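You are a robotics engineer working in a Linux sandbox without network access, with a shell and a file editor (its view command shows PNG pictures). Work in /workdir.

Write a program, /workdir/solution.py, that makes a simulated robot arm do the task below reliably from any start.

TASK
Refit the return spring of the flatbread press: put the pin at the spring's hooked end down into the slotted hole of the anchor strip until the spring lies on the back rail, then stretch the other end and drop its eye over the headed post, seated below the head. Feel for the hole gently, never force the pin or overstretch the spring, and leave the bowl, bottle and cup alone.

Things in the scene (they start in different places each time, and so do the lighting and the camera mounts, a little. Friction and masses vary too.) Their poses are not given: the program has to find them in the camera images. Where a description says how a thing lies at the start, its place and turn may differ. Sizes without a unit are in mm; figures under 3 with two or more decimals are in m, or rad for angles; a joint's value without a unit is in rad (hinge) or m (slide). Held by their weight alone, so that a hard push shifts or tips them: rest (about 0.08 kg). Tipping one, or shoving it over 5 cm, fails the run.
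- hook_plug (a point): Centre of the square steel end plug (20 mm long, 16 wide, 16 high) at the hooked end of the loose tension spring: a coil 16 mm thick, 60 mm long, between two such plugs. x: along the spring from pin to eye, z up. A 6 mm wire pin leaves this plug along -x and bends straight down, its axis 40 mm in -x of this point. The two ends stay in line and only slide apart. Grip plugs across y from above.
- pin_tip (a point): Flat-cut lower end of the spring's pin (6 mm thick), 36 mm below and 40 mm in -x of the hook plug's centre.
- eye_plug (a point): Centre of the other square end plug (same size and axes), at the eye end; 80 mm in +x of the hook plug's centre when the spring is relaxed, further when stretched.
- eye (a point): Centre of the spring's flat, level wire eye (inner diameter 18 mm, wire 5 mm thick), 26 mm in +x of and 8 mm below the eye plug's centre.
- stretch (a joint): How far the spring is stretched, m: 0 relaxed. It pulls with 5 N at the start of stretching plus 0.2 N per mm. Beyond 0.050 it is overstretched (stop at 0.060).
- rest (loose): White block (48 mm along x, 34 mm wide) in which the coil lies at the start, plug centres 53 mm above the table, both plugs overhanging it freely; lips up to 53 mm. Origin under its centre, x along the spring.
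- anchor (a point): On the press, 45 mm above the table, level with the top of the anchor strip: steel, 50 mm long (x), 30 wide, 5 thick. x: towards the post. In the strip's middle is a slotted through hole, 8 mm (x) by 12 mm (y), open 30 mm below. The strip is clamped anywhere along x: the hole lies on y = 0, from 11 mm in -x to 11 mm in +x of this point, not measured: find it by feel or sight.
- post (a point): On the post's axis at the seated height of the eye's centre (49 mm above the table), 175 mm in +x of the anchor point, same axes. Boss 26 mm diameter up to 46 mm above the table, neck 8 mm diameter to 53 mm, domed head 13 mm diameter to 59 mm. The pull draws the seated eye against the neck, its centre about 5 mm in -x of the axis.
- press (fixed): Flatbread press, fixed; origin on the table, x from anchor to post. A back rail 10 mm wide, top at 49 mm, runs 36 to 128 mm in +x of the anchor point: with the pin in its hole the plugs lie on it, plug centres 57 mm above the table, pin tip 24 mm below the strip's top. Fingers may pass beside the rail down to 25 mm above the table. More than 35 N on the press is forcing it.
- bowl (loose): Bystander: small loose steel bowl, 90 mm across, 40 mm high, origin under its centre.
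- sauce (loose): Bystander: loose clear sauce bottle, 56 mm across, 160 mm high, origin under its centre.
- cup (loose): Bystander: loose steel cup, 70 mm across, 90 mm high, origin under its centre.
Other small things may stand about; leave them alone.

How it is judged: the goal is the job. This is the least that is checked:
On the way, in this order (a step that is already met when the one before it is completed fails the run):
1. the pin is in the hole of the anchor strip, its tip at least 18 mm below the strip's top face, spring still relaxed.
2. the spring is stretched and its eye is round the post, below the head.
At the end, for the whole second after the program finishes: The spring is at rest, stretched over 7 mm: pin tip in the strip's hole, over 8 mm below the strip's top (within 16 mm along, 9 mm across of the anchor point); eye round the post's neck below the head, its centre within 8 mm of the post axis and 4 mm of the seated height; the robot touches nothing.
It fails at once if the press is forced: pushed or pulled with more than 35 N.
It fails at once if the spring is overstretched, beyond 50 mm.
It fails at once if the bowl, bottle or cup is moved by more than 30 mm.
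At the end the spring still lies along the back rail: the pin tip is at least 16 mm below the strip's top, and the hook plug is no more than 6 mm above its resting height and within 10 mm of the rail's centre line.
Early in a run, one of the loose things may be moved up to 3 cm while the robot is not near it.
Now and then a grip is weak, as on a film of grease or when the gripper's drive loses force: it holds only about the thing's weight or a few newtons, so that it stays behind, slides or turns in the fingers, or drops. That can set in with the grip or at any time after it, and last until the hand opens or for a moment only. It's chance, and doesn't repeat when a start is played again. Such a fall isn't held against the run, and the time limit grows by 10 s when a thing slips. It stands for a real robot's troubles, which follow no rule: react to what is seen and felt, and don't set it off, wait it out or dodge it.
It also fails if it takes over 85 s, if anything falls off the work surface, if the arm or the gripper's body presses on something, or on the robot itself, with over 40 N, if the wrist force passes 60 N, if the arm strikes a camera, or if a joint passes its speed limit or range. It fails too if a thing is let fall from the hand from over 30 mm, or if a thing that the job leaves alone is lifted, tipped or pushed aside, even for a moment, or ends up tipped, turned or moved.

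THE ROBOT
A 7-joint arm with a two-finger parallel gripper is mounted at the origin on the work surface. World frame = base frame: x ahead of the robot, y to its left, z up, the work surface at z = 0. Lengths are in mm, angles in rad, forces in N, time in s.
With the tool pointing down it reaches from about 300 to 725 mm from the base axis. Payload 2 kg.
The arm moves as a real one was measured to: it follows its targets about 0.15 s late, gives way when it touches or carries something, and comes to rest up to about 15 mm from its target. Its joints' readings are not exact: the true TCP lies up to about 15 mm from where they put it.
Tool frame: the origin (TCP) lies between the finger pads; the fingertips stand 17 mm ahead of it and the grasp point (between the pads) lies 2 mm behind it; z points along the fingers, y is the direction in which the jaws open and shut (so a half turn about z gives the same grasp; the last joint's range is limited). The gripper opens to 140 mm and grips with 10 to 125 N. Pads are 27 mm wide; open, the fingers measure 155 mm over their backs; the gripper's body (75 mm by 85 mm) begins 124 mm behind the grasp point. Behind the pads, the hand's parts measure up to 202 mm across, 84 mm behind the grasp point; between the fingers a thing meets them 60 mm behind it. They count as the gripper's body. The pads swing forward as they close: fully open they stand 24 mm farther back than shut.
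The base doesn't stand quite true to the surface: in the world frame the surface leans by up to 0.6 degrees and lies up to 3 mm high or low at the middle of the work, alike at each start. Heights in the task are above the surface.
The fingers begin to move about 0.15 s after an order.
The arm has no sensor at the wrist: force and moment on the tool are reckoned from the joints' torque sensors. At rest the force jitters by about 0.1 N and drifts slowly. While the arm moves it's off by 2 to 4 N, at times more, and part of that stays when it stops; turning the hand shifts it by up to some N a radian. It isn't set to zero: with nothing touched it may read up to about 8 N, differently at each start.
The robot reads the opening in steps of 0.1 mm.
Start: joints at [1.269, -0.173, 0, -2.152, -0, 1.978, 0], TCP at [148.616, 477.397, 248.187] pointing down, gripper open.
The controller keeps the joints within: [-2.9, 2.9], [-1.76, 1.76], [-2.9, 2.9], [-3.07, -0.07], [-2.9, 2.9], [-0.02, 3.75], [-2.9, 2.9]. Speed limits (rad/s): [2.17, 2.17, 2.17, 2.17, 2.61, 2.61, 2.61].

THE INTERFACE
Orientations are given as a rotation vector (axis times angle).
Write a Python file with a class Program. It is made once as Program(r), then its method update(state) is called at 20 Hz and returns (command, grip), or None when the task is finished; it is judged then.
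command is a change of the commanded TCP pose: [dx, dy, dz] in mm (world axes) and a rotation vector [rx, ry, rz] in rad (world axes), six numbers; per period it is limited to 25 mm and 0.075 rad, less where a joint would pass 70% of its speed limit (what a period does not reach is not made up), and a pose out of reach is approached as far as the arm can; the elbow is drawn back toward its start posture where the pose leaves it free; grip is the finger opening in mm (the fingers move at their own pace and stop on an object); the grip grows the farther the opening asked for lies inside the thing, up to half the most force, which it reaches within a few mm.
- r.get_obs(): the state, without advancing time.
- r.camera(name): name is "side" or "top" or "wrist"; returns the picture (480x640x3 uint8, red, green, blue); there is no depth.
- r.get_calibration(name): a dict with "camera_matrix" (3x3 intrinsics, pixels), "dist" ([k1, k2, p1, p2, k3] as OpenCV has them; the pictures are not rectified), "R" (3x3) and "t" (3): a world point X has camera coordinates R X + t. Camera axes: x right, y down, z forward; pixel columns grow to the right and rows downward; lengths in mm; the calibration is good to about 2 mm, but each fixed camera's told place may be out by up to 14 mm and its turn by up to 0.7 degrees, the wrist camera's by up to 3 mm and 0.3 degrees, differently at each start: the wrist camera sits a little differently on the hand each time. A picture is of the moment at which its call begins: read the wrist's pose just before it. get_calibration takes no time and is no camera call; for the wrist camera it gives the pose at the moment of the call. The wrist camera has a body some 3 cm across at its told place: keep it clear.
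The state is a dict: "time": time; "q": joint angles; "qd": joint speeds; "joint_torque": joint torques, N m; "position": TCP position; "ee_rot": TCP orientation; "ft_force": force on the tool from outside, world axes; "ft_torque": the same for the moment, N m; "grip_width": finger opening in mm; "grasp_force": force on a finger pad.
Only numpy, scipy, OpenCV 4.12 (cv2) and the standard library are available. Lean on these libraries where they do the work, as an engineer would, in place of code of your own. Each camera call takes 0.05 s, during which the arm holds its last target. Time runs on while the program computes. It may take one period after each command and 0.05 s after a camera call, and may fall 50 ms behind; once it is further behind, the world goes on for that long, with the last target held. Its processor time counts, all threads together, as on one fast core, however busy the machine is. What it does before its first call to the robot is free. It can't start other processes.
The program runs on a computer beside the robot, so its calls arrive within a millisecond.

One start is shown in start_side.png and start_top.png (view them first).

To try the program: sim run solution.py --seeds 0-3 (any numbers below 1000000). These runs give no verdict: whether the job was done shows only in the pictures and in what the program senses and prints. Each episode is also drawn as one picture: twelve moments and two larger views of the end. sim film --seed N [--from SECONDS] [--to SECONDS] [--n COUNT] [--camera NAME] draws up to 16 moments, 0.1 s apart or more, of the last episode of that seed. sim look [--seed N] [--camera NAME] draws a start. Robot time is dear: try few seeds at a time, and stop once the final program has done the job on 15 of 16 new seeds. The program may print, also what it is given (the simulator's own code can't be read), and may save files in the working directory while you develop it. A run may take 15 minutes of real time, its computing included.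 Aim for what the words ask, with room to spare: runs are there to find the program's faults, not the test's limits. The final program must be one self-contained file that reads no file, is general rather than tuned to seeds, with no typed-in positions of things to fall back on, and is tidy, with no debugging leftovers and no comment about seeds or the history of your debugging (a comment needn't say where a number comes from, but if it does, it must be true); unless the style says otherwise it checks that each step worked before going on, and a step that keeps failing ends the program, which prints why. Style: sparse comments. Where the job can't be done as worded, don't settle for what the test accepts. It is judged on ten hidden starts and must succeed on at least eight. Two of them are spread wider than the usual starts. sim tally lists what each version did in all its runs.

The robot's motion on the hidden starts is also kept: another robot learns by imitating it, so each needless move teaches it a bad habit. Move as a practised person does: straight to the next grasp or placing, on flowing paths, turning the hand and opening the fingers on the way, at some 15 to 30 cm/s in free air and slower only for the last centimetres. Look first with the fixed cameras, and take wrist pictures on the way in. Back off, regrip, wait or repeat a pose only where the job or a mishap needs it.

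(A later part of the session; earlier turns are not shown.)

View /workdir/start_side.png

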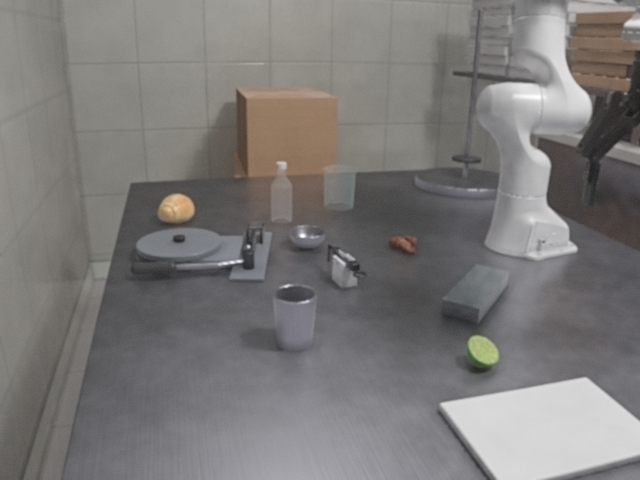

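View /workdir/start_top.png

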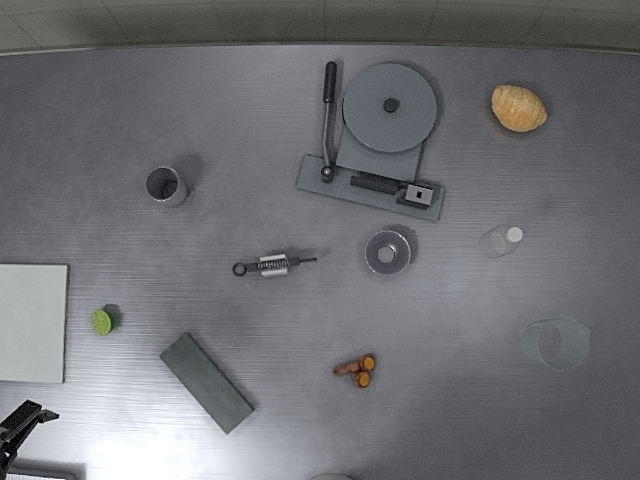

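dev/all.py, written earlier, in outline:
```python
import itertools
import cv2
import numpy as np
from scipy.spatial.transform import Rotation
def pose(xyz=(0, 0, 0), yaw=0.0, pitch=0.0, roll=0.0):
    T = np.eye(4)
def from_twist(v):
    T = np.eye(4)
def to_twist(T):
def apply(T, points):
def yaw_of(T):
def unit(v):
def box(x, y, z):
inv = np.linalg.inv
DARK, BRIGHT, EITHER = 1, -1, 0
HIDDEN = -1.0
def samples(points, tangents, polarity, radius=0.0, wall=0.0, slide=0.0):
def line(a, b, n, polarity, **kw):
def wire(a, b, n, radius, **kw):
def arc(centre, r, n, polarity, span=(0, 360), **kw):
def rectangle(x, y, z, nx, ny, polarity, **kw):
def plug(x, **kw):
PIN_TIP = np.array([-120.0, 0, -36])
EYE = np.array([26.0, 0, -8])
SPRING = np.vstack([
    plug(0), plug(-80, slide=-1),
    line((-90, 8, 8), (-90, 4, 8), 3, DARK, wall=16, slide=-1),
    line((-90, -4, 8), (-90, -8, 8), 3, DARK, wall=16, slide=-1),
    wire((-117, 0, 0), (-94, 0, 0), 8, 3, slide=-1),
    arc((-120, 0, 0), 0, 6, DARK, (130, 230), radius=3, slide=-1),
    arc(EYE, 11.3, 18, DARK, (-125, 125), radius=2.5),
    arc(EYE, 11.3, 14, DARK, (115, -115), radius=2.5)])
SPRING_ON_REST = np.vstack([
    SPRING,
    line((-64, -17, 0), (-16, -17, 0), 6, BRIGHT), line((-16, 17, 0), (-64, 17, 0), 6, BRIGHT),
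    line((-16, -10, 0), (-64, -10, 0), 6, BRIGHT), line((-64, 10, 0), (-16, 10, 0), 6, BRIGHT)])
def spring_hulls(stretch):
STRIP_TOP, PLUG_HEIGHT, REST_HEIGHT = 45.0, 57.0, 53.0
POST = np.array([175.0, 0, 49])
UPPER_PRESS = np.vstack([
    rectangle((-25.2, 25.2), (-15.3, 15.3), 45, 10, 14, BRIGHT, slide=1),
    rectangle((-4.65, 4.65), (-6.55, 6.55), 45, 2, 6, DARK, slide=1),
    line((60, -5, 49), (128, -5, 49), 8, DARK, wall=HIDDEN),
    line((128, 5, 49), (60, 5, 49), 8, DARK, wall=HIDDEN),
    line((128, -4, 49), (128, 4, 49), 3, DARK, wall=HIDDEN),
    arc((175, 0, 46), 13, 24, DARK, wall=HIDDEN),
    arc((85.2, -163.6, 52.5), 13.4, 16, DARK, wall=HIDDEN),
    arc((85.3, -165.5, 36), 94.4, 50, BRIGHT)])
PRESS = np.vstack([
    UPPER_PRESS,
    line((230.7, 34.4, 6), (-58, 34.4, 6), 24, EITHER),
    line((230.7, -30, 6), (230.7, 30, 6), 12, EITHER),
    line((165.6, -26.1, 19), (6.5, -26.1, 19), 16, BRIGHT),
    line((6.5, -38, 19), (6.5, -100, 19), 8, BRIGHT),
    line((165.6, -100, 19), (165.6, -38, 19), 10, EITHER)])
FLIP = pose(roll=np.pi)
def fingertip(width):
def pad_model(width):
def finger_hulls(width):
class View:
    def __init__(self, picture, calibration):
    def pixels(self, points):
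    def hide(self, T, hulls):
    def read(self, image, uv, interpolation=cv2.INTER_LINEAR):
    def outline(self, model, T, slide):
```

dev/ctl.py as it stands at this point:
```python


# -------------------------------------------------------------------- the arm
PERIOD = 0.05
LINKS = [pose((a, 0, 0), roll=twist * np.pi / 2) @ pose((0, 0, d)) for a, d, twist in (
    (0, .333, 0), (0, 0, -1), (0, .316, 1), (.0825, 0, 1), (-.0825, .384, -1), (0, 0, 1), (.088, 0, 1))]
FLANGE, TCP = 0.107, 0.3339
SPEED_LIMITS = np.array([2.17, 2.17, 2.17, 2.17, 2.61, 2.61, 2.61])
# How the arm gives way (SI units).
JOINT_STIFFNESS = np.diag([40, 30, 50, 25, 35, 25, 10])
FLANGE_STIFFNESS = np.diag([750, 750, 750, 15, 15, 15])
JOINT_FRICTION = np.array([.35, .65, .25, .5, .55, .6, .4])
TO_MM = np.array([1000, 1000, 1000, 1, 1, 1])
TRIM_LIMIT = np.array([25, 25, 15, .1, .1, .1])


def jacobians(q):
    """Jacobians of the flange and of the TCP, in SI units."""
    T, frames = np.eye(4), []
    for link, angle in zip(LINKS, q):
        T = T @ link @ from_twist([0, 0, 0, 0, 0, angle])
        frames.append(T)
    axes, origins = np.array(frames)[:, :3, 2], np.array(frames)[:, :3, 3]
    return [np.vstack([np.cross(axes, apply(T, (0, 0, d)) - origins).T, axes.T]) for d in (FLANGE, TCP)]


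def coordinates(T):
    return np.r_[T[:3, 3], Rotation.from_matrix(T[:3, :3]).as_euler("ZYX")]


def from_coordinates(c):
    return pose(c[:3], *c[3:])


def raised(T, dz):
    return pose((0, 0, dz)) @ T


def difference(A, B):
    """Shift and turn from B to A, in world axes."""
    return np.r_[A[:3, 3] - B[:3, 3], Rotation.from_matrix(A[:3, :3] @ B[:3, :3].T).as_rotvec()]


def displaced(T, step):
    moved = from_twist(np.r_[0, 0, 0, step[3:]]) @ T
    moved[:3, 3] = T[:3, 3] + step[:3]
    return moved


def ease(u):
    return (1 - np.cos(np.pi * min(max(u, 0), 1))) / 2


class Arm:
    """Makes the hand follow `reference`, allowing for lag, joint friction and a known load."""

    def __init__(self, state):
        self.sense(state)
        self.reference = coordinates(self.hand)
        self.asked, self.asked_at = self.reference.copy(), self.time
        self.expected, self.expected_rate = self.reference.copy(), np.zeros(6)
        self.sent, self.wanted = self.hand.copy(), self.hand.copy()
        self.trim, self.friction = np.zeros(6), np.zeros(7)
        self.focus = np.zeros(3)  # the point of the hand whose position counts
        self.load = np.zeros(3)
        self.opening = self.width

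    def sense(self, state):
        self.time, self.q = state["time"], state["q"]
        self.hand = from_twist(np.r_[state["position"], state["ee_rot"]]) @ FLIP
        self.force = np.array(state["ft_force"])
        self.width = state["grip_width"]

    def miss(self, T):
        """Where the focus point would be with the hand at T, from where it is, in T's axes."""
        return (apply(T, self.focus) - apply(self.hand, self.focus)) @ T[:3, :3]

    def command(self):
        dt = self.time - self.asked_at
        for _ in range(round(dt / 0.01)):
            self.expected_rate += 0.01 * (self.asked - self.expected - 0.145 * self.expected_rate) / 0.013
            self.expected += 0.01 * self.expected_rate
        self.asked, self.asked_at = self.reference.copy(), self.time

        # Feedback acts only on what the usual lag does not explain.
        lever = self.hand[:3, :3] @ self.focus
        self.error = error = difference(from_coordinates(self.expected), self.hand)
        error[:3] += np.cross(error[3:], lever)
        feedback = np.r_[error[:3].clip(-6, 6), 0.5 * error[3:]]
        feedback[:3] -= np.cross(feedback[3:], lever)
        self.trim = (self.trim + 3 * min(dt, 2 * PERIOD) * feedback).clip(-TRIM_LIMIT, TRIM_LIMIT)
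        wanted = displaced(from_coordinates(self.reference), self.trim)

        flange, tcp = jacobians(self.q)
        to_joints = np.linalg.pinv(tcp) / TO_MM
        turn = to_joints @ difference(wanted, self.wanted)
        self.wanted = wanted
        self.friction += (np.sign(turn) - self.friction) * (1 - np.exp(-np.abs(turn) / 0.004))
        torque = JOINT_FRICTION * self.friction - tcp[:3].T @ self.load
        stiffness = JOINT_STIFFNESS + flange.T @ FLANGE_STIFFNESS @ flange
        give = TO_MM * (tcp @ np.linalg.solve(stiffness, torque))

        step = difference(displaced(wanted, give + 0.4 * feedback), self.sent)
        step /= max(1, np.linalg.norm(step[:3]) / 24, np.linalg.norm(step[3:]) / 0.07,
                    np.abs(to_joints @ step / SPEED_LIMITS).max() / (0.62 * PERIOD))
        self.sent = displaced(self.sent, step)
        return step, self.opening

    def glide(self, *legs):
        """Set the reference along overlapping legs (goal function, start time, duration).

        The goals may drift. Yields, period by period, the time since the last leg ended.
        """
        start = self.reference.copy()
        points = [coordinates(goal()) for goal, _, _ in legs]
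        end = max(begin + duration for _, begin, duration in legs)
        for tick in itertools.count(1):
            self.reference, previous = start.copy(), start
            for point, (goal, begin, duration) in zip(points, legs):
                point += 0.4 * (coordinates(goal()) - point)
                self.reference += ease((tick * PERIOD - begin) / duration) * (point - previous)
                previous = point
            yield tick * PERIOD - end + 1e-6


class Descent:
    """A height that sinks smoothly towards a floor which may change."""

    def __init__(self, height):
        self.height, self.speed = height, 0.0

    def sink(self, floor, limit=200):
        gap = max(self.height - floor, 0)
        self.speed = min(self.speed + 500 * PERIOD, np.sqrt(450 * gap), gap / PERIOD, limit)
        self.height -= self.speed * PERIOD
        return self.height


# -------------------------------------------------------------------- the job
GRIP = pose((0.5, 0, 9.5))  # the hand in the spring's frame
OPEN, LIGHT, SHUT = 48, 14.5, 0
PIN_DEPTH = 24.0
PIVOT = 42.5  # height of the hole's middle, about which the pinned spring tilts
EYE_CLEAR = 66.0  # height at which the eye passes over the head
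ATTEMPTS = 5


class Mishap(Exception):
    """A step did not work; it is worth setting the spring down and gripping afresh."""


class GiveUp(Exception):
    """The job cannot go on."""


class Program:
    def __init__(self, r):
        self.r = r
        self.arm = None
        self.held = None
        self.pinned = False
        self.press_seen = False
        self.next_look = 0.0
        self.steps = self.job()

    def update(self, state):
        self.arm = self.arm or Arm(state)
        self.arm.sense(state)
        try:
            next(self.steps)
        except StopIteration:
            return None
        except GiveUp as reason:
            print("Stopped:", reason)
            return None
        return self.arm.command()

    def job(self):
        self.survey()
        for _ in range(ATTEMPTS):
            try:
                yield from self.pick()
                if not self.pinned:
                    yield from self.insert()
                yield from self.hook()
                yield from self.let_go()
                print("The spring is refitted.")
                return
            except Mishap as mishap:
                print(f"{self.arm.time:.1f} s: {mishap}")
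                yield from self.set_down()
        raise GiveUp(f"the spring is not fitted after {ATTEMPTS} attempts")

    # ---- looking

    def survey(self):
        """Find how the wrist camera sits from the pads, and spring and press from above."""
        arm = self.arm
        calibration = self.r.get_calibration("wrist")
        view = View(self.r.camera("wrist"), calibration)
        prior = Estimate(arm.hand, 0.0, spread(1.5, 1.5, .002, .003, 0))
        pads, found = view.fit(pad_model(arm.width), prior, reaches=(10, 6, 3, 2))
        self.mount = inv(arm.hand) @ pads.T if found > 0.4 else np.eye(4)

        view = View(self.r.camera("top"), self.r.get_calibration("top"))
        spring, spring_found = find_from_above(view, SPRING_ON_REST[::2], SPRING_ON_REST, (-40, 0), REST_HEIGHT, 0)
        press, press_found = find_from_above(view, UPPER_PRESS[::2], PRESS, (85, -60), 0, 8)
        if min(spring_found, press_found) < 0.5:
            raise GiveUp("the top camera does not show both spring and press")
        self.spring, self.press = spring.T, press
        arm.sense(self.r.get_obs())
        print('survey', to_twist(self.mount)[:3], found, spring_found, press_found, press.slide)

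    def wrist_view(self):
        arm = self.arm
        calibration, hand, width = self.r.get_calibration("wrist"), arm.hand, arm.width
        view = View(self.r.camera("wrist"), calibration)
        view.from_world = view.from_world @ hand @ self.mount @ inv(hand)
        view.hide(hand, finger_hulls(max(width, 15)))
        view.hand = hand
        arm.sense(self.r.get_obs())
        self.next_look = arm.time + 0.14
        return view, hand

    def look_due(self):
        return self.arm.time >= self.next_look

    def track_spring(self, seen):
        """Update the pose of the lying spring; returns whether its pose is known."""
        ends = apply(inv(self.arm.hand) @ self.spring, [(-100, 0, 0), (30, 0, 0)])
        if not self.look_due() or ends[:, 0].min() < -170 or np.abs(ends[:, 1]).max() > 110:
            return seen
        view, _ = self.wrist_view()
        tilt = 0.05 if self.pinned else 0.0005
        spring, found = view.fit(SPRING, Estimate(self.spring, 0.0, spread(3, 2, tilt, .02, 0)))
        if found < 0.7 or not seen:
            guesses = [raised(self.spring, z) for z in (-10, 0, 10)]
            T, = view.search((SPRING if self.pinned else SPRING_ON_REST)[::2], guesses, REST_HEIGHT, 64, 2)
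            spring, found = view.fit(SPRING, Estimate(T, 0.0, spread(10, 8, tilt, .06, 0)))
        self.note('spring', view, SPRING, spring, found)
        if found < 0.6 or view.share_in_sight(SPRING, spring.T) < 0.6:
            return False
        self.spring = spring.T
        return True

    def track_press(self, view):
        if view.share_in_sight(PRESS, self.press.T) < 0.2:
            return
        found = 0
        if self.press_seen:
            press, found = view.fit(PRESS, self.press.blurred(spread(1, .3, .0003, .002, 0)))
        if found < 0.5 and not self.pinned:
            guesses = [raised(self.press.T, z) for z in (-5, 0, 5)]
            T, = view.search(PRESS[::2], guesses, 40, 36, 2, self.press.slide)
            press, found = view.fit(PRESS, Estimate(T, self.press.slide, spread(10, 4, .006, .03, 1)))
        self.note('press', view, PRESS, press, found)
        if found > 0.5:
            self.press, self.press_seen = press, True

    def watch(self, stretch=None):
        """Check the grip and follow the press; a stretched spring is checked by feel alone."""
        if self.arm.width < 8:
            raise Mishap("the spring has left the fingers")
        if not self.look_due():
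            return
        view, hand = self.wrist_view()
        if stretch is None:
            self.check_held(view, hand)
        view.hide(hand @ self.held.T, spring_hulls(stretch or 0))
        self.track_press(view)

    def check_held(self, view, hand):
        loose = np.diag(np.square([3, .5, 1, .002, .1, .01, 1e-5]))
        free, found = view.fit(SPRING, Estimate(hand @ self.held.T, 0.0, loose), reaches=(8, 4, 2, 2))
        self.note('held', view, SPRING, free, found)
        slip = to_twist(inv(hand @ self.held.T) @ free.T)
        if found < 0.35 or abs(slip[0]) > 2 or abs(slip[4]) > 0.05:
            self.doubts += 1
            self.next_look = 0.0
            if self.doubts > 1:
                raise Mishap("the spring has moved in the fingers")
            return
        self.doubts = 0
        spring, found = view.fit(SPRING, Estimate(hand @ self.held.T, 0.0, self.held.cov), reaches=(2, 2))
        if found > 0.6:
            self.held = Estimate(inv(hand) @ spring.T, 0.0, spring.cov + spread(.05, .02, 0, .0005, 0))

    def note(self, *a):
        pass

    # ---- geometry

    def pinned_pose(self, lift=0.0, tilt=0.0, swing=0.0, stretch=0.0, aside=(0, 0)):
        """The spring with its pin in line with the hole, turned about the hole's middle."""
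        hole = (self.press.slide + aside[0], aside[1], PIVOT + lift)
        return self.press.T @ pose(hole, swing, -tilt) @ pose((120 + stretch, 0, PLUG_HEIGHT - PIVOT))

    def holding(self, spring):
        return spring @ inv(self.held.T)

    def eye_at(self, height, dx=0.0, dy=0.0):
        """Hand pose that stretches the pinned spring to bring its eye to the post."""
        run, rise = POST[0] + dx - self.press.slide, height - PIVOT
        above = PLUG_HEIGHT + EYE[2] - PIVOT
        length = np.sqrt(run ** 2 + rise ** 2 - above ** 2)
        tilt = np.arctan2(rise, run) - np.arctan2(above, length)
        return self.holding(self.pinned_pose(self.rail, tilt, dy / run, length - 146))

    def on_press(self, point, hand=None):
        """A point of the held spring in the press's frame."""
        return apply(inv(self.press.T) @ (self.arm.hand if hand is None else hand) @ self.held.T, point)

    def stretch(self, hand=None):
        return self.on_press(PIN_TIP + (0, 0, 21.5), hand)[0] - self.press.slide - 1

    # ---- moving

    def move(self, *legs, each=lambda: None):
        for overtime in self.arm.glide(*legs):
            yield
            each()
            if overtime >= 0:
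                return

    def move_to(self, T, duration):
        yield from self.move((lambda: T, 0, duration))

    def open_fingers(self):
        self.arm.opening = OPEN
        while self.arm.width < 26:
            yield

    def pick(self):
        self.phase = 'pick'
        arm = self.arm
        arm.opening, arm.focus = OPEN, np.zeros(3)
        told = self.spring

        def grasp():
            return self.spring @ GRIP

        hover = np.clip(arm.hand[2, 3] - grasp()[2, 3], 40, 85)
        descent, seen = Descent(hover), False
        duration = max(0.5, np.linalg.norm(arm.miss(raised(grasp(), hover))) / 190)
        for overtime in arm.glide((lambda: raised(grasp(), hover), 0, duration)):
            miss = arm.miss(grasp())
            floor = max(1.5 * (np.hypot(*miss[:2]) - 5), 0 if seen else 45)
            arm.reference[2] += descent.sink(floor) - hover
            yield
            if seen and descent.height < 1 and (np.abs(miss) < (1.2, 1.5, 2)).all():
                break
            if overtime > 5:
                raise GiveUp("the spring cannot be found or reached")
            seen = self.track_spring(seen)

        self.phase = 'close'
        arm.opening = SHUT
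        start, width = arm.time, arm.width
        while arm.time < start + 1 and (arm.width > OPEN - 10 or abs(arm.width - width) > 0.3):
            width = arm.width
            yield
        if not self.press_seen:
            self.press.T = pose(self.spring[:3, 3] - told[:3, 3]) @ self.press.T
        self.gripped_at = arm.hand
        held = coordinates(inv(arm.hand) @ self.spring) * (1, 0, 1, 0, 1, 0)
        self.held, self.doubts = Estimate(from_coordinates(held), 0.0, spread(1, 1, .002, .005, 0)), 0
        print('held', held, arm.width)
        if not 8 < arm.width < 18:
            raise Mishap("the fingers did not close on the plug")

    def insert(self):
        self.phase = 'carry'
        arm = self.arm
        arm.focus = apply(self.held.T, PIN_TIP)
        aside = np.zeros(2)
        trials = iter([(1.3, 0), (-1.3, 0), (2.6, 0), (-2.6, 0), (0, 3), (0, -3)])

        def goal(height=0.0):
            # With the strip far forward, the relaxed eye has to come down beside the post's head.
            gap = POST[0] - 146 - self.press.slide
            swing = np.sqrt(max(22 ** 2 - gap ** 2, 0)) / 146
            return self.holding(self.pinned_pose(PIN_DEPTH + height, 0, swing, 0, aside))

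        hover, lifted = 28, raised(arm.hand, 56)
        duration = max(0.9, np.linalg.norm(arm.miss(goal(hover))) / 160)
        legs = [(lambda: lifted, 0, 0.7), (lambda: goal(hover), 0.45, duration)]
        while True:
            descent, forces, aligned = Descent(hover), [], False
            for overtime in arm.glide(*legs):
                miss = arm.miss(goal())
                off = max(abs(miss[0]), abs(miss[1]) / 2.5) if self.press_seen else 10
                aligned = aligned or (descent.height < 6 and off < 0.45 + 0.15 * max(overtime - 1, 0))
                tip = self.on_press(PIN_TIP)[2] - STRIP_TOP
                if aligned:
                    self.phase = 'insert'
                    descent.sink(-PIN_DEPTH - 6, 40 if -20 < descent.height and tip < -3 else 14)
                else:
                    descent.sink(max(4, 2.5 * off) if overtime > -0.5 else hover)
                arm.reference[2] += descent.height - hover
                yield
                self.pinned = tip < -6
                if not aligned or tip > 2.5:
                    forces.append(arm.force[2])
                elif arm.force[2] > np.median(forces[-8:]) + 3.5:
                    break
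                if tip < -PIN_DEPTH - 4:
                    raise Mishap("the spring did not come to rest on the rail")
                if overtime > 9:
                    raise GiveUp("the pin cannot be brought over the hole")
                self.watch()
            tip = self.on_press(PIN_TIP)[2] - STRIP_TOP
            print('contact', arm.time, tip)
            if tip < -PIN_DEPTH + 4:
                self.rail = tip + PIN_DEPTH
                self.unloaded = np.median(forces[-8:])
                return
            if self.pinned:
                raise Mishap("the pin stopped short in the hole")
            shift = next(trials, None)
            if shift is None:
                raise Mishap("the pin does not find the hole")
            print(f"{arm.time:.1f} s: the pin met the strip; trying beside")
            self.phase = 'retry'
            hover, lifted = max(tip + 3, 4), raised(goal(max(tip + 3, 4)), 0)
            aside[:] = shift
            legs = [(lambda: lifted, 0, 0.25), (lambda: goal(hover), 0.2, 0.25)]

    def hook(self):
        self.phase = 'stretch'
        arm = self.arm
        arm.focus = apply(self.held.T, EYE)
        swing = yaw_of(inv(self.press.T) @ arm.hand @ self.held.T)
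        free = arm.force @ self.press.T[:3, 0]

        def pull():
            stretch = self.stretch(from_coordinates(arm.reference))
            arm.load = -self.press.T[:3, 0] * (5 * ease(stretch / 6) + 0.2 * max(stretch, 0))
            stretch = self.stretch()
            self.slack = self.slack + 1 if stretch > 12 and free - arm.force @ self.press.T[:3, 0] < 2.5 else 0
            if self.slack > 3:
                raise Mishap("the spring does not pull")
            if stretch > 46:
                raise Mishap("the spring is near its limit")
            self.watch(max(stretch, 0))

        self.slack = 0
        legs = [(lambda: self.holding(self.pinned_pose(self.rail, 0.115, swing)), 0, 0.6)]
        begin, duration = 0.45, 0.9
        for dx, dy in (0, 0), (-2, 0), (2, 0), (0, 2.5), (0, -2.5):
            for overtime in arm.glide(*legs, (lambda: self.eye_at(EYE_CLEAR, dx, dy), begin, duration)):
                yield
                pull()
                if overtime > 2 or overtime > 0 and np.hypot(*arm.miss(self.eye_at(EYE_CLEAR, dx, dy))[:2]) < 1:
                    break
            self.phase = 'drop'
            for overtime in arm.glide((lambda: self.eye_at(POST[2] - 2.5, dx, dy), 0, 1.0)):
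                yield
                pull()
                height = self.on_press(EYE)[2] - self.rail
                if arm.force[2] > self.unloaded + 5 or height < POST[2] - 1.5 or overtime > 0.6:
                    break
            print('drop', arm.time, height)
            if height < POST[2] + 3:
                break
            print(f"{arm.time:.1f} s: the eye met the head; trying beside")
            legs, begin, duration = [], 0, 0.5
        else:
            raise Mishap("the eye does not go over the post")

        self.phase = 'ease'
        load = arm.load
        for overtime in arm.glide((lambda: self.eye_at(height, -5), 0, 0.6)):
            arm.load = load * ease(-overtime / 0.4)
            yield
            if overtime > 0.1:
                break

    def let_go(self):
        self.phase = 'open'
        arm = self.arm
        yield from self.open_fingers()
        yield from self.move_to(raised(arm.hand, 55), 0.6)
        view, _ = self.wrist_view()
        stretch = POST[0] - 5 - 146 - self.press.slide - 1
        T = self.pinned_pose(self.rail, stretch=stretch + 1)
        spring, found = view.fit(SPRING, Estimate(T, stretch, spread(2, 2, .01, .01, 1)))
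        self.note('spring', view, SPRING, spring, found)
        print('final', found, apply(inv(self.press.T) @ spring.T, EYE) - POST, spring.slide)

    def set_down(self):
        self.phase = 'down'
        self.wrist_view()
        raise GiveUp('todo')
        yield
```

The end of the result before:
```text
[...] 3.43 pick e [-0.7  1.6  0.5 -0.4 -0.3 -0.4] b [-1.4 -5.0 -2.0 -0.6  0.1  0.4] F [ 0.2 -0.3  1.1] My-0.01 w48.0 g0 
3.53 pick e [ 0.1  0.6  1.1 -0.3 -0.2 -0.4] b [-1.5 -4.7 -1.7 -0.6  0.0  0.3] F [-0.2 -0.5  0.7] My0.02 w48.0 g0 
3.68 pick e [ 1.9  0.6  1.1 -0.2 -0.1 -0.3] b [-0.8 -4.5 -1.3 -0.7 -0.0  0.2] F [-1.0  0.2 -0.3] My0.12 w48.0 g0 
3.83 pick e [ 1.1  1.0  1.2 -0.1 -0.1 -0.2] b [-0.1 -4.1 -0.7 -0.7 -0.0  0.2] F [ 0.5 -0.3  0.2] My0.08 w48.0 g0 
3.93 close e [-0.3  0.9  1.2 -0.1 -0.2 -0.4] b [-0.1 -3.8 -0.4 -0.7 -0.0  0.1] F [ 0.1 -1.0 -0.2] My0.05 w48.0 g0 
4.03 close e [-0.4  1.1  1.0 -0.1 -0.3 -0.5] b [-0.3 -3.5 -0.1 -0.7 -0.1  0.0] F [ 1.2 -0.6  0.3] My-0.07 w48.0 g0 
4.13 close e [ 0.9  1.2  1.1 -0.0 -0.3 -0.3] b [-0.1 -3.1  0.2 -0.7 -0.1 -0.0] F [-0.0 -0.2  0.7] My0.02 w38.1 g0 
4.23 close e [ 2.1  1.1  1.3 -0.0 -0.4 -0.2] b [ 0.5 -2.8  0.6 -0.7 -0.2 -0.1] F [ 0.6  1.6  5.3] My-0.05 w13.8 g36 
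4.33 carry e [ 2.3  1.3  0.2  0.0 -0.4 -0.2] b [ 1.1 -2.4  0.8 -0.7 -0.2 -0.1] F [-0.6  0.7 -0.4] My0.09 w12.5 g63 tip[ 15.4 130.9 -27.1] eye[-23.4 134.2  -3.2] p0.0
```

```bash
cd /workdir; cat > dev/plant.py <<'E'
import sys,pickle;sys.path.insert(0,'dev')
from all import *
np.set_printoptions(suppress=True,precision=3,linewidth=200)
def fk(q):
    T=np.eye(4)
    for l,a in zip(LINKS,q): T=T@l@from_twist([0,0,0,0,0,a])
    T=T@from_twist([0,0,.333866,0,0,0]);T[:3,3]*=1000;return T
def ik(q,C):
    q=q.copy()
    for _ in range(2): q+=np.linalg.pinv(jacobians(q)[1])@(difference(C,fk(q))/TO_MM)
    return q
KXD=np.diag([37]*3+[2]*3)
def mats(p,q):
    # p: (B,n)
    F,J=jacobians(q);I=np.eye(7)
    K=JOINT_STIFFNESS*p[:,27,None,None]+(F.T@FLANGE_STIFFNESS@F)
    D=I*p[:,None,7:14]+p[:,21,None,None]*(F.T@KXD@F)
    M=I*p[:,None,14:21]+p[:,22,None,None]*(F[:3].T@F[:3])+p[:,28,None,None]*(J[:3].T@J[:3])
    return K,D,M,F[2]*p[:,23,None]
def step(p,m,q,v,qc,qf,dt,ext=0):
    K,D,M,g=m;qf+=(qc-qf)*(1-np.exp(-dt/p[:,24,None]))
    tau=np.einsum('bij,bj->bi',K,qf-q)-g+ext
    vn=v
    for _ in range(3):
        c=p[:,:7]/np.sqrt(vn**2+p[:,25,None]**2)
        vn=np.linalg.solve(M+dt*(D+np.eye(7)*c[:,None]),(np.einsum('bij,bj->bi',M,v)+dt*tau)[...,None])[...,0]
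    return q+dt*vn,vn
if __name__=='__main__':
  S=[]
  for k in (0,13002,49152,2588):
    l=pickle.load(open(f'data/ex{k}.pkl','rb'))[0];S.append([(l[i][0]['time'],from_twist(np.r_[l[i+1][1],l[i+1][2]]),l[i][0]) for i in range(len(l)-1)])
  L=pickle.load(open('data/r1863.pkl','rb'))[0];C=from_twist(np.r_[L[0]['st']['position'],L[0]['st']['ee_rot']]);o=[]
  for x in L[:-1]: C=displaced(C,x['out'][0]);o.append((x['t'],C,x['st']))
  S.append(o)
  S=[[(tc,st['time'],st['q'],ik(st['q'],C),jacobians(st['q'])[1]) for tc,C,st in s][1:] for s in S]
  def res(p):
    R=[]
    for s in S:
        q=np.tile(s[0][2],(len(p),1));v=q*0;qf=q.copy();qc=s[0][2]
        for (tc,t,qm,new,J),nx in zip(s,s[1:]):
            m=mats(p,qm);n=round((nx[1]-t)/.0125)
            for i in range(n):
                if t+i*.0125>=tc-.005 and (nx[1]-t<.08 or tc>t+.01 or True): qc=new
                q,v=step(p,m,q,v,qc,qf,.0125)
            e=q-nx[2];N=np.eye(7)-np.linalg.pinv(J)@J;q=q-e@N*.3
            R.append((e@nx[4].T)*[1e3,1e3,1e3,150,150,150])
    return np.stack(R,1).reshape(len(p),-1)
  x=np.log([.5,.9,.4,.7,.75,.8,.5, 6,7,6,6,3.5,2.5,1.1, .6,1.2,.6,.3,.1,.15,.1, 1.2,4,1.5,.04,.003,1,1,.5]);x0=x.copy();lam=30
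  for it in range(8):
    X=x+np.vstack([0*x,np.eye(len(x))*.03]);R=res(np.exp(X));r=R[0];J=(R[1:]-r).T/.03;w=1/np.sqrt(1+r**2)
    print(r.reshape(-1,6).std(0),flush=True)
    x-=np.linalg.solve((J.T*w)@J+np.eye(len(x))*lam,(J.T*w)@r+5*(x-x0)).clip(-.5,.5)
  print(np.exp(x));np.save('data/plant.npy',np.exp(x))
E
time python3 dev/plant.py
```

```text
[3.619 7.016 2.758 1.139 0.788 1.007]
[1.435 3.327 1.316 1.079 0.434 0.732]
[1.065 1.934 0.692 1.118 0.397 0.434]
[0.915 1.779 0.625 1.087 0.359 0.427]
[0.877 1.793 0.614 1.079 0.357 0.444]
[0.856 1.772 0.604 1.082 0.357 0.42 ]
[0.861 1.811 0.607 1.081 0.352 0.446]
[0.845 1.772 0.6   1.078 0.357 0.42 ]
[0.481 1.257 0.265 1.062 0.47  1.001 0.479 7.654 6.962 7.534 5.518 4.87  1.702 1.026 0.981 1.038 0.532 0.124 0.087 0.118 0.09  0.967 6.791 1.674 0.106 0.    1.    1.085 0.088]

real	0m7.054s
user	0m8.350s
sys	0m0.060s
```

```bash
cd /workdir; python3 - <<'E'
s=open('dev/ctl.py').read()
s=s.replace("0.145 * self.expected_rate) / 0.013","TUNE['tau'] * self.expected_rate) / TUNE['a']").replace("self.trim + 3 * min","self.trim + TUNE['ki'] * min").replace("0.5 * error[3:]","TUNE['kr'] * error[3:]")
s=s.replace("difference(wanted, self.wanted)\n        self.wanted = wanted","difference(w2, self.wanted)\n        self.wanted = w2").replace("        flange, tcp = jacobians","        w2 = displaced(from_coordinates(self.reference), self.trim * TUNE['ft'])\n        flange, tcp = jacobians")
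s=s.replace("/ 0.004))","/ TUNE['q0']))").replace("torque = JOINT_FRICTION *","torque = TUNE['f'] * JOINT_FRICTION *").replace("give + 0.4 * feedback","give + TUNE['kp'] * feedback")
s=s.replace("[.35, .65, .25, .5, .55, .6, .4])","[.48, 1.2, .3, 1.0, .5, .95, .48])\nTUNE=dict(tau=.145,a=.013,ki=3,kr=.5,ft=1,q0=.004,f=.65,kp=.4)")
open('dev/ctl_t.py','w').write(s)
E
cat dev/vis.py dev/ctl_t.py > dev/allt.py
cat > dev/tune.py <<'E'
from plant import *
import allt as A
from multiprocessing import Pool
P0=np.load('data/plant.npy')
def episode(seed,verbose=False):
    rg=np.random.default_rng(seed);p=(P0*np.exp(rg.normal(0,.12,len(P0))))[None]
    q=np.array([[1.269,-.173,0,-2.152,0,1.978,0]]);v=q*0;qf=q.copy();qc=q[0].copy();C=fk(qc);t=0
    def st():
        T=fk(q[0]);return dict(time=t,q=q[0],position=T[:3,3],ee_rot=to_twist(T)[3:],ft_force=np.zeros(3),grip_width=40)
    arm=A.Arm(st());E=[]
    G=pose((rg.uniform(430,540),rg.uniform(-170,280),65),rg.uniform(1.1,2.1));H=pose((rg.uniform(550,650),rg.uniform(-80,140),95),rg.uniform(1.3,1.8))
    def job():
        d=A.Descent(85)
        for o in arm.glide((lambda:raised(G,85),0,2.7)):
            arm.reference[2]+=d.sink(max(0,1.5*(np.hypot(*arm.miss(G)[:2])-5)))-85
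            if o>.5:E.append(arm.miss(raised(G,arm.expected[2]-65)))
            if o>1.3:break
            yield o>-.8
        arm.focus=np.array([-120,0,-45.]);d=A.Descent(28);jit=np.zeros(3)
        for o in arm.glide((lambda:raised(G,56),0,.7),(lambda:raised(H,28)@pose(jit),.45,1.2)):
            if rg.random()<.3: jit=rg.normal(0,.15,3)
            arm.reference[2]+=(d.sink(4) if -.5<o<.6 else d.sink(-10,14) if o>0 else 28)-28
            if o>.3:E.append(arm.miss(raised(H,arm.expected[2]-95))*[2,1,1])
            if o>1.6:break
            yield True
    def adv():
        nonlocal q,v,t
        m=mats(p,q[0])
        for i in range(4):q,v=step(p,m,q,v,qc,qf,.0125)
        t+=.05
    for i,look in enumerate(job()):
        c=arm.command()[0];C=displaced(C,c);qc=ik(q[0],C);adv()
        if look and i%3==0: adv()
        arm.sense(st())
    E=np.array(E)
    if verbose: print(E.round(1))
    return np.sqrt((E**2).mean(0))
def ev(T):
    A.TUNE.update(T);return np.mean([episode(s) for s in range(6)],0)
if __name__=='__main__':
    T=dict(A.TUNE);best=ev(T);print(best)
    opts=dict(kp=[-.2,0,.2,.4,.7],ki=[1,2,3,4,5],ft=[0,.3,.6,1],f=[.4,.6,.8,1],q0=[.001,.002,.004,.008],kr=[.2,.5,1,1.4],tau=[.13,.15,.17,.19],a=[.008,.012,.016,.02])
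    with Pool(4) as pool:
      for rnd in range(2):
        for k,vs in opts.items():
            R=pool.map(ev,[{**T,k:x} for x in vs]);sc=[np.linalg.norm(r) for r in R];T[k]=vs[int(np.argmin(sc))];print(k,vs,np.round(sc,2),flush=True)
    print(T,ev(T))
E
OMP_NUM_THREADS=1 OPENBLAS_NUM_THREADS=1 python3 dev/tune.py
```

```text
[3.019 3.631 1.664]
kp [-0.2, 0, 0.2, 0.4, 0.7] [7.05 6.12 5.28 5.01 3.93]
ki [1, 2, 3, 4, 5] [4.17 3.94 3.93 4.57 5.38]
ft [0, 0.3, 0.6, 1] [4.52 3.94 4.   3.93]
f [0.4, 0.6, 0.8, 1] [4.53 4.15 3.5  3.92]
q0 [0.001, 0.002, 0.004, 0.008] [3.68 3.47 3.5  3.7 ]
kr [0.2, 0.5, 1, 1.4] [4.17 3.47 4.16 5.16]
tau [0.13, 0.15, 0.17, 0.19] [3.86 3.6  3.95 4.64]
a [0.008, 0.012, 0.016, 0.02] [6.85 3.54 3.54 4.2 ]
kp [-0.2, 0, 0.2, 0.4, 0.7] [6.38 5.5  4.83 5.23 3.54]
ki [1, 2, 3, 4, 5] [3.81 3.75 3.54 4.31 5.14]
ft [0, 0.3, 0.6, 1] [4.94 5.06 3.6  3.54]
f [0.4, 0.6, 0.8, 1] [  4.57   4.26   3.54 161.76]
q0 [0.001, 0.002, 0.004, 0.008] [3.38 3.54 3.61 3.82]
kr [0.2, 0.5, 1, 1.4] [4.1  3.38 4.   4.93]
tau [0.13, 0.15, 0.17, 0.19] [4.09 3.38 4.45 4.73]
a [0.008, 0.012, 0.016, 0.02] [117.15   3.97   3.38   4.16]
{'tau': 0.15, 'a': 0.016, 'ki': 3, 'kr': 0.5, 'ft': 1, 'q0': 0.001, 'f': 0.8, 'kp': 0.7} [2.213 2.153 1.372]
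```

```bash
cd /workdir; cat > dev/tr.py <<'E'
from tune import *
A.TUNE.update(tau=.15,a=.016,f=.8,q0=.002,kp=0.3)
for s in range(6):print(episode(s))
episode(1,True)
E
python3 dev/tr.py | paste - - -
```

```text
[1.114 1.496 1.148]	[1.    1.672 0.74 ]	[10.207  4.097  2.856]
[2.263 1.929 0.834]	[5.087 3.698 1.349]	[1.701 3.438 1.076]
[[-0.3  1.4  0.8]	 [-1.   0.2  2. ]	 [-1.3 -0.3  0.3]
 [-1.5 -0.7  0.2]	 [-1.4 -0.5  0.1]	 [-1.3 -0.2 -0.2]
 [-1.   0.2 -0.1]	 [-0.6  0.8 -0. ]	 [-0.5  0.9  0.3]
 [-0.4  1.   0.4]	 [-0.4  1.   0.5]	 [-0.4  1.   0.6]
 [-0.3  1.   0.6]	 [-0.3  1.   0.6]	 [-0.4  1.   0.5]
 [-0.4  1.   0.5]	 [-0.4  1.   0.3]	 [-0.2  2.5  0.8]
 [-0.7  2.8  0.4]	 [-1.   2.9  0.3]	 [-1.3  2.8  0.2]
 [-1.4  2.  -0. ]	 [-1.4  1.3  0.1]	 [-1.2  0.6  0.2]
 [-0.9 -0.6  0.5]	 [-0.8 -1.   0.6]	 [-0.7 -1.4  0.7]
 [-0.5 -2.   0.8]	 [-0.5 -2.2  0. ]	 [-0.7 -2.4 -0.3]
 [-1.4 -2.6 -0.4]	 [-1.6 -2.8 -1.2]	 [-1.5 -3.1 -1.1]
 [-1.  -3.6  0.3]	 [-0.5 -3.3  0.2]	 [ 0.1 -2.6  0.7]
 [ 1.3 -0.9  1.9]	 [ 1.6 -0.3  1.5]	 [ 1.6 -0.   1.5]
 [ 0.6  0.4  1.5]	 [-0.1  0.5  0.6]	 [-0.8  0.5  0.3]
 [-1.6  0.4  0.3]	 [-1.6  0.3 -0.3]]
```

```bash
cd /workdir; cat > dev/tr.py <<'E'
from tune import *
import itertools
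base=dict(tau=.15,a=.016,q0=.003)
G=[dict(base,f=f,ft=ft,kp=kp,ki=ki,kr=kr) for f,ft in((0,0),(.6,0),(.9,0),(.6,1)) for kp in (0,.5,1) for ki in (1.5,3) for kr in (.2,1)]
with Pool(4) as p:R=p.map(ev,G)
for g,r in sorted(zip(G,R),key=lambda a:np.linalg.norm(a[1]))[:20]:print(g,r)
A.TUNE.update(tau=.15,a=.016,f=.8,q0=.002,kp=0.3,ft=1,ki=3,kr=.5);episode(2,True)
E
OMP_NUM_THREADS=1 OPENBLAS_NUM_THREADS=1 python3 dev/tr.py
```

```text
{'tau': 0.15, 'a': 0.016, 'q0': 0.003, 'f': 0.6, 'ft': 1, 'kp': 0.5, 'ki': 3, 'kr': 0.2} [2.4   2.681 1.506]
{'tau': 0.15, 'a': 0.016, 'q0': 0.003, 'f': 0.6, 'ft': 1, 'kp': 1, 'ki': 1.5, 'kr': 1} [2.79  2.172 1.653]
{'tau': 0.15, 'a': 0.016, 'q0': 0.003, 'f': 0.6, 'ft': 1, 'kp': 0.5, 'ki': 1.5, 'kr': 0.2} [2.303 2.847 1.432]
{'tau': 0.15, 'a': 0.016, 'q0': 0.003, 'f': 0.6, 'ft': 0, 'kp': 1, 'ki': 1.5, 'kr': 1} [2.693 2.446 1.914]
{'tau': 0.15, 'a': 0.016, 'q0': 0.003, 'f': 0, 'ft': 0, 'kp': 0.5, 'ki': 1.5, 'kr': 0.2} [1.907 3.466 1.444]
{'tau': 0.15, 'a': 0.016, 'q0': 0.003, 'f': 0, 'ft': 0, 'kp': 1, 'ki': 1.5, 'kr': 0.2} [2.49  3.046 1.505]
{'tau': 0.15, 'a': 0.016, 'q0': 0.003, 'f': 0.9, 'ft': 0, 'kp': 1, 'ki': 1.5, 'kr': 1} [2.939 2.291 1.989]
{'tau': 0.15, 'a': 0.016, 'q0': 0.003, 'f': 0.6, 'ft': 0, 'kp': 0.5, 'ki': 1.5, 'kr': 0.2} [2.247 3.279 1.699]
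{'tau': 0.15, 'a': 0.016, 'q0': 0.003, 'f': 0.9, 'ft': 0, 'kp': 1, 'ki': 1.5, 'kr': 0.2} [3.074 2.511 1.846]
{'tau': 0.15, 'a': 0.016, 'q0': 0.003, 'f': 0.6, 'ft': 1, 'kp': 0.5, 'ki': 3, 'kr': 1} [2.965 2.967 1.664]
{'tau': 0.15, 'a': 0.016, 'q0': 0.003, 'f': 0.6, 'ft': 0, 'kp': 0.5, 'ki': 1.5, 'kr': 1} [2.306 3.381 1.945]
{'tau': 0.15, 'a': 0.016, 'q0': 0.003, 'f': 0, 'ft': 0, 'kp': 1, 'ki': 1.5, 'kr': 1} [2.739 3.207 1.877]
{'tau': 0.15, 'a': 0.016, 'q0': 0.003, 'f': 0.6, 'ft': 1, 'kp': 1, 'ki': 3, 'kr': 0.2} [3.654 2.345 1.639]
{'tau': 0.15, 'a': 0.016, 'q0': 0.003, 'f': 0.9, 'ft': 0, 'kp': 0.5, 'ki': 1.5, 'kr': 1} [2.51  3.368 2.04 ]
{'tau': 0.15, 'a': 0.016, 'q0': 0.003, 'f': 0.6, 'ft': 0, 'kp': 0.5, 'ki': 3, 'kr': 0.2} [2.637 3.361 1.887]
{'tau': 0.15, 'a': 0.016, 'q0': 0.003, 'f': 0.9, 'ft': 0, 'kp': 0.5, 'ki': 1.5, 'kr': 0.2} [2.552 3.206 2.309]
{'tau': 0.15, 'a': 0.016, 'q0': 0.003, 'f': 0.6, 'ft': 1, 'kp': 1, 'ki': 3, 'kr': 1} [3.586 2.461 1.88 ]
{'tau': 0.15, 'a': 0.016, 'q0': 0.003, 'f': 0.6, 'ft': 0, 'kp': 1, 'ki': 3, 'kr': 1} [3.548 2.329 2.128]
{'tau': 0.15, 'a': 0.016, 'q0': 0.003, 'f': 0.6, 'ft': 0, 'kp': 0.5, 'ki': 3, 'kr': 1} [3.318 2.865 2.049]
{'tau': 0.15, 'a': 0.016, 'q0': 0.003, 'f': 0.6, 'ft': 1, 'kp': 0, 'ki': 1.5, 'kr': 0.2} [2.412 3.813 1.788]
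[[  1.6   1.4   2.4]
 [  1.2   1.5   3.8]
 [  0.8   1.7   2. ]
 [  0.3   1.9   1.8]
 [ -0.2   2.3   1.4]
 [ -0.4   2.5   1. ]
 [ -0.4   2.6   0.8]
 [ -0.3   2.3   0.4]
 [ -0.1   1.9   0.5]
 [  0.1   1.4   0.5]
 [  0.4   0.3   0.3]
 [  0.5  -0.2   0.3]
 [  0.5  -0.5   0.2]
 [  0.4  -0.8  -0.1]
 [  0.3  -0.7  -0.3]
 [  0.2  -0.6  -0.4]
 [  0.1  -0.5  -0.4]
 [-24.8   1.7  -0.4]
 [  1.    2.    6.3]
 [ 15.1   3.2   6.1]
 [ 26.4   5.1   4. ]
 [ 33.5   8.9  -2.2]
 [ 29.1  10.5  -5.3]
 [ 21.6  11.5  -7.4]
 [  3.3   9.3  -7.6]
 [ -4.3   6.8  -6.1]
 [ -9.4   3.6  -3.9]
 [-10.7  -3.    1. ]
 [ -8.1  -5.4   2.1]
 [ -4.7  -6.6   2.8]
 [  2.   -6.2   2.8]
 [  4.8  -5.7   1.7]
 [  6.5  -4.9   1. ]
 [  5.2  -2.5  -0. ]
 [  2.7  -1.4  -1.2]
 [ -0.3  -0.6  -1.3]
 [ -5.6   0.1  -0.4]
 [ -6.9   0.1  -0.6]
 [ -6.9   0.   -0.3]
 [ -3.4  -0.4   1. ]
 [ -0.9  -0.6   0.8]
 [  1.4  -0.6   1.1]
 [  4.   -0.3   1.7]
 [  4.   -0.1   1.1]]
```

```bash
cd /workdir; python3 - <<'E'
s=open('dev/ctl_t.py').read()
s=s.replace("kp=.4)","kp=.4,kd=0,mj=0,clip=6)").replace("    return (1 - np.cos(np.pi * min(max(u, 0), 1))) / 2","    u=min(max(u, 0), 1)\n    return u**3*(10-15*u+6*u*u) if TUNE['mj'] else (1 - np.cos(np.pi * u)) / 2")
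s=s.replace('self.time, self.q = state["time"], state["q"]','self.time, self.q, self.qd = state["time"], state["q"], state["qd"]').replace("clip(-6, 6)","clip(-TUNE['clip'], TUNE['clip'])")
s=s.replace("        step = difference(displaced(wanted, give +","""        ev = difference(from_coordinates(self.expected + 0.01 * self.expected_rate), from_coordinates(self.expected)) / 0.01 - TO_MM * (tcp @ self.qd)
        step = difference(displaced(wanted, TUNE['kd'] * ev + give +""")
open('dev/ctl_t.py','w').write(s)
s=open('dev/tune.py').read()
s=s.replace("q=q[0],pos","q=q[0],qd=v[0],pos").replace(".45,1.2)",".45,max(.9,np.linalg.norm(H[:3,3]-G[:3,3])/150))").replace("0,2.7)","0,np.linalg.norm(G[:3,3]-[148,477,160])/190)")
s=s.replace("opts=dict(","opts=dict(mj=[0,1],kd=[0,.04,.08,.12,.16],").replace("range(6)","range(8)").replace("kp=[-.2,0,.2,.4,.7]","kp=[0,.3,.6,.9,1.3]").replace("range(2)","range(3)")
open('dev/tune.py','w').write(s)
E
cat dev/vis.py dev/ctl_t.py > dev/allt.py;OMP_NUM_THREADS=1 OPENBLAS_NUM_THREADS=1 python3 dev/tune.py
```

```text
[2.809 2.839 1.239]
mj [0, 1] [4.18 4.45]
kd [0, 0.04, 0.08, 0.12, 0.16] [4.18 4.03 4.12 4.35 4.52]
kp [0, 0.3, 0.6, 0.9, 1.3] [5.78 4.39 3.84 2.97 2.68]
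ki [1, 2, 3, 4, 5] [2.35 2.46 2.68 3.05 3.83]
ft [0, 0.3, 0.6, 1] [2.78 2.57 2.45 2.35]
f [0.4, 0.6, 0.8, 1] [2.73 2.41 2.21 2.17]
q0 [0.001, 0.002, 0.004, 0.008] [1.96 2.06 2.17 2.39]
kr [0.2, 0.5, 1, 1.4] [2.11 1.96 2.1  2.3 ]
tau [0.13, 0.15, 0.17, 0.19] [2.2  1.9  1.74 1.83]
a [0.008, 0.012, 0.016, 0.02] [1.8  1.75 1.81 1.96]
mj [0, 1] [1.75 1.72]
kd [0, 0.04, 0.08, 0.12, 0.16] [3.13 1.72 1.38 1.34 1.4 ]
kp [0, 0.3, 0.6, 0.9, 1.3] [2.88 2.48 2.06 1.65 1.34]
ki [1, 2, 3, 4, 5] [1.34 1.46 1.54 1.77 2.09]
ft [0, 0.3, 0.6, 1] [2.15 1.59 1.37 1.34]
f [0.4, 0.6, 0.8, 1] [2.08 1.73 1.48 1.34]
q0 [0.001, 0.002, 0.004, 0.008] [1.34 1.43 1.73 2.  ]
kr [0.2, 0.5, 1, 1.4] [1.54 1.34 1.35 1.53]
tau [0.13, 0.15, 0.17, 0.19] [2.04 1.53 1.34 1.42]
a [0.008, 0.012, 0.016, 0.02] [1.37 1.34 1.42 1.61]
mj [0, 1] [1.52 1.34]
kd [0, 0.04, 0.08, 0.12, 0.16] [3.13 1.72 1.38 1.34 1.4 ]
kp [0, 0.3, 0.6, 0.9, 1.3] [2.88 2.48 2.06 1.65 1.34]
ki [1, 2, 3, 4, 5] [1.34 1.46 1.54 1.77 2.09]
ft [0, 0.3, 0.6, 1] [2.15 1.59 1.37 1.34]
f [0.4, 0.6, 0.8, 1] [2.08 1.73 1.48 1.34]
q0 [0.001, 0.002, 0.004, 0.008] [1.34 1.43 1.73 2.  ]
kr [0.2, 0.5, 1, 1.4] [1.54 1.34 1.35 1.53]
tau [0.13, 0.15, 0.17, 0.19] [2.04 1.53 1.34 1.42]
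a [0.008, 0.012, 0.016, 0.02] [1.37 1.34 1.42 1.61]
{'tau': 0.17, 'a': 0.012, 'ki': 1, 'kr': 0.5, 'ft': 1, 'q0': 0.001, 'f': 1, 'kp': 1.3, 'kd': 0.12, 'mj': 1, 'clip': 6} [0.826 0.695 0.795]
```

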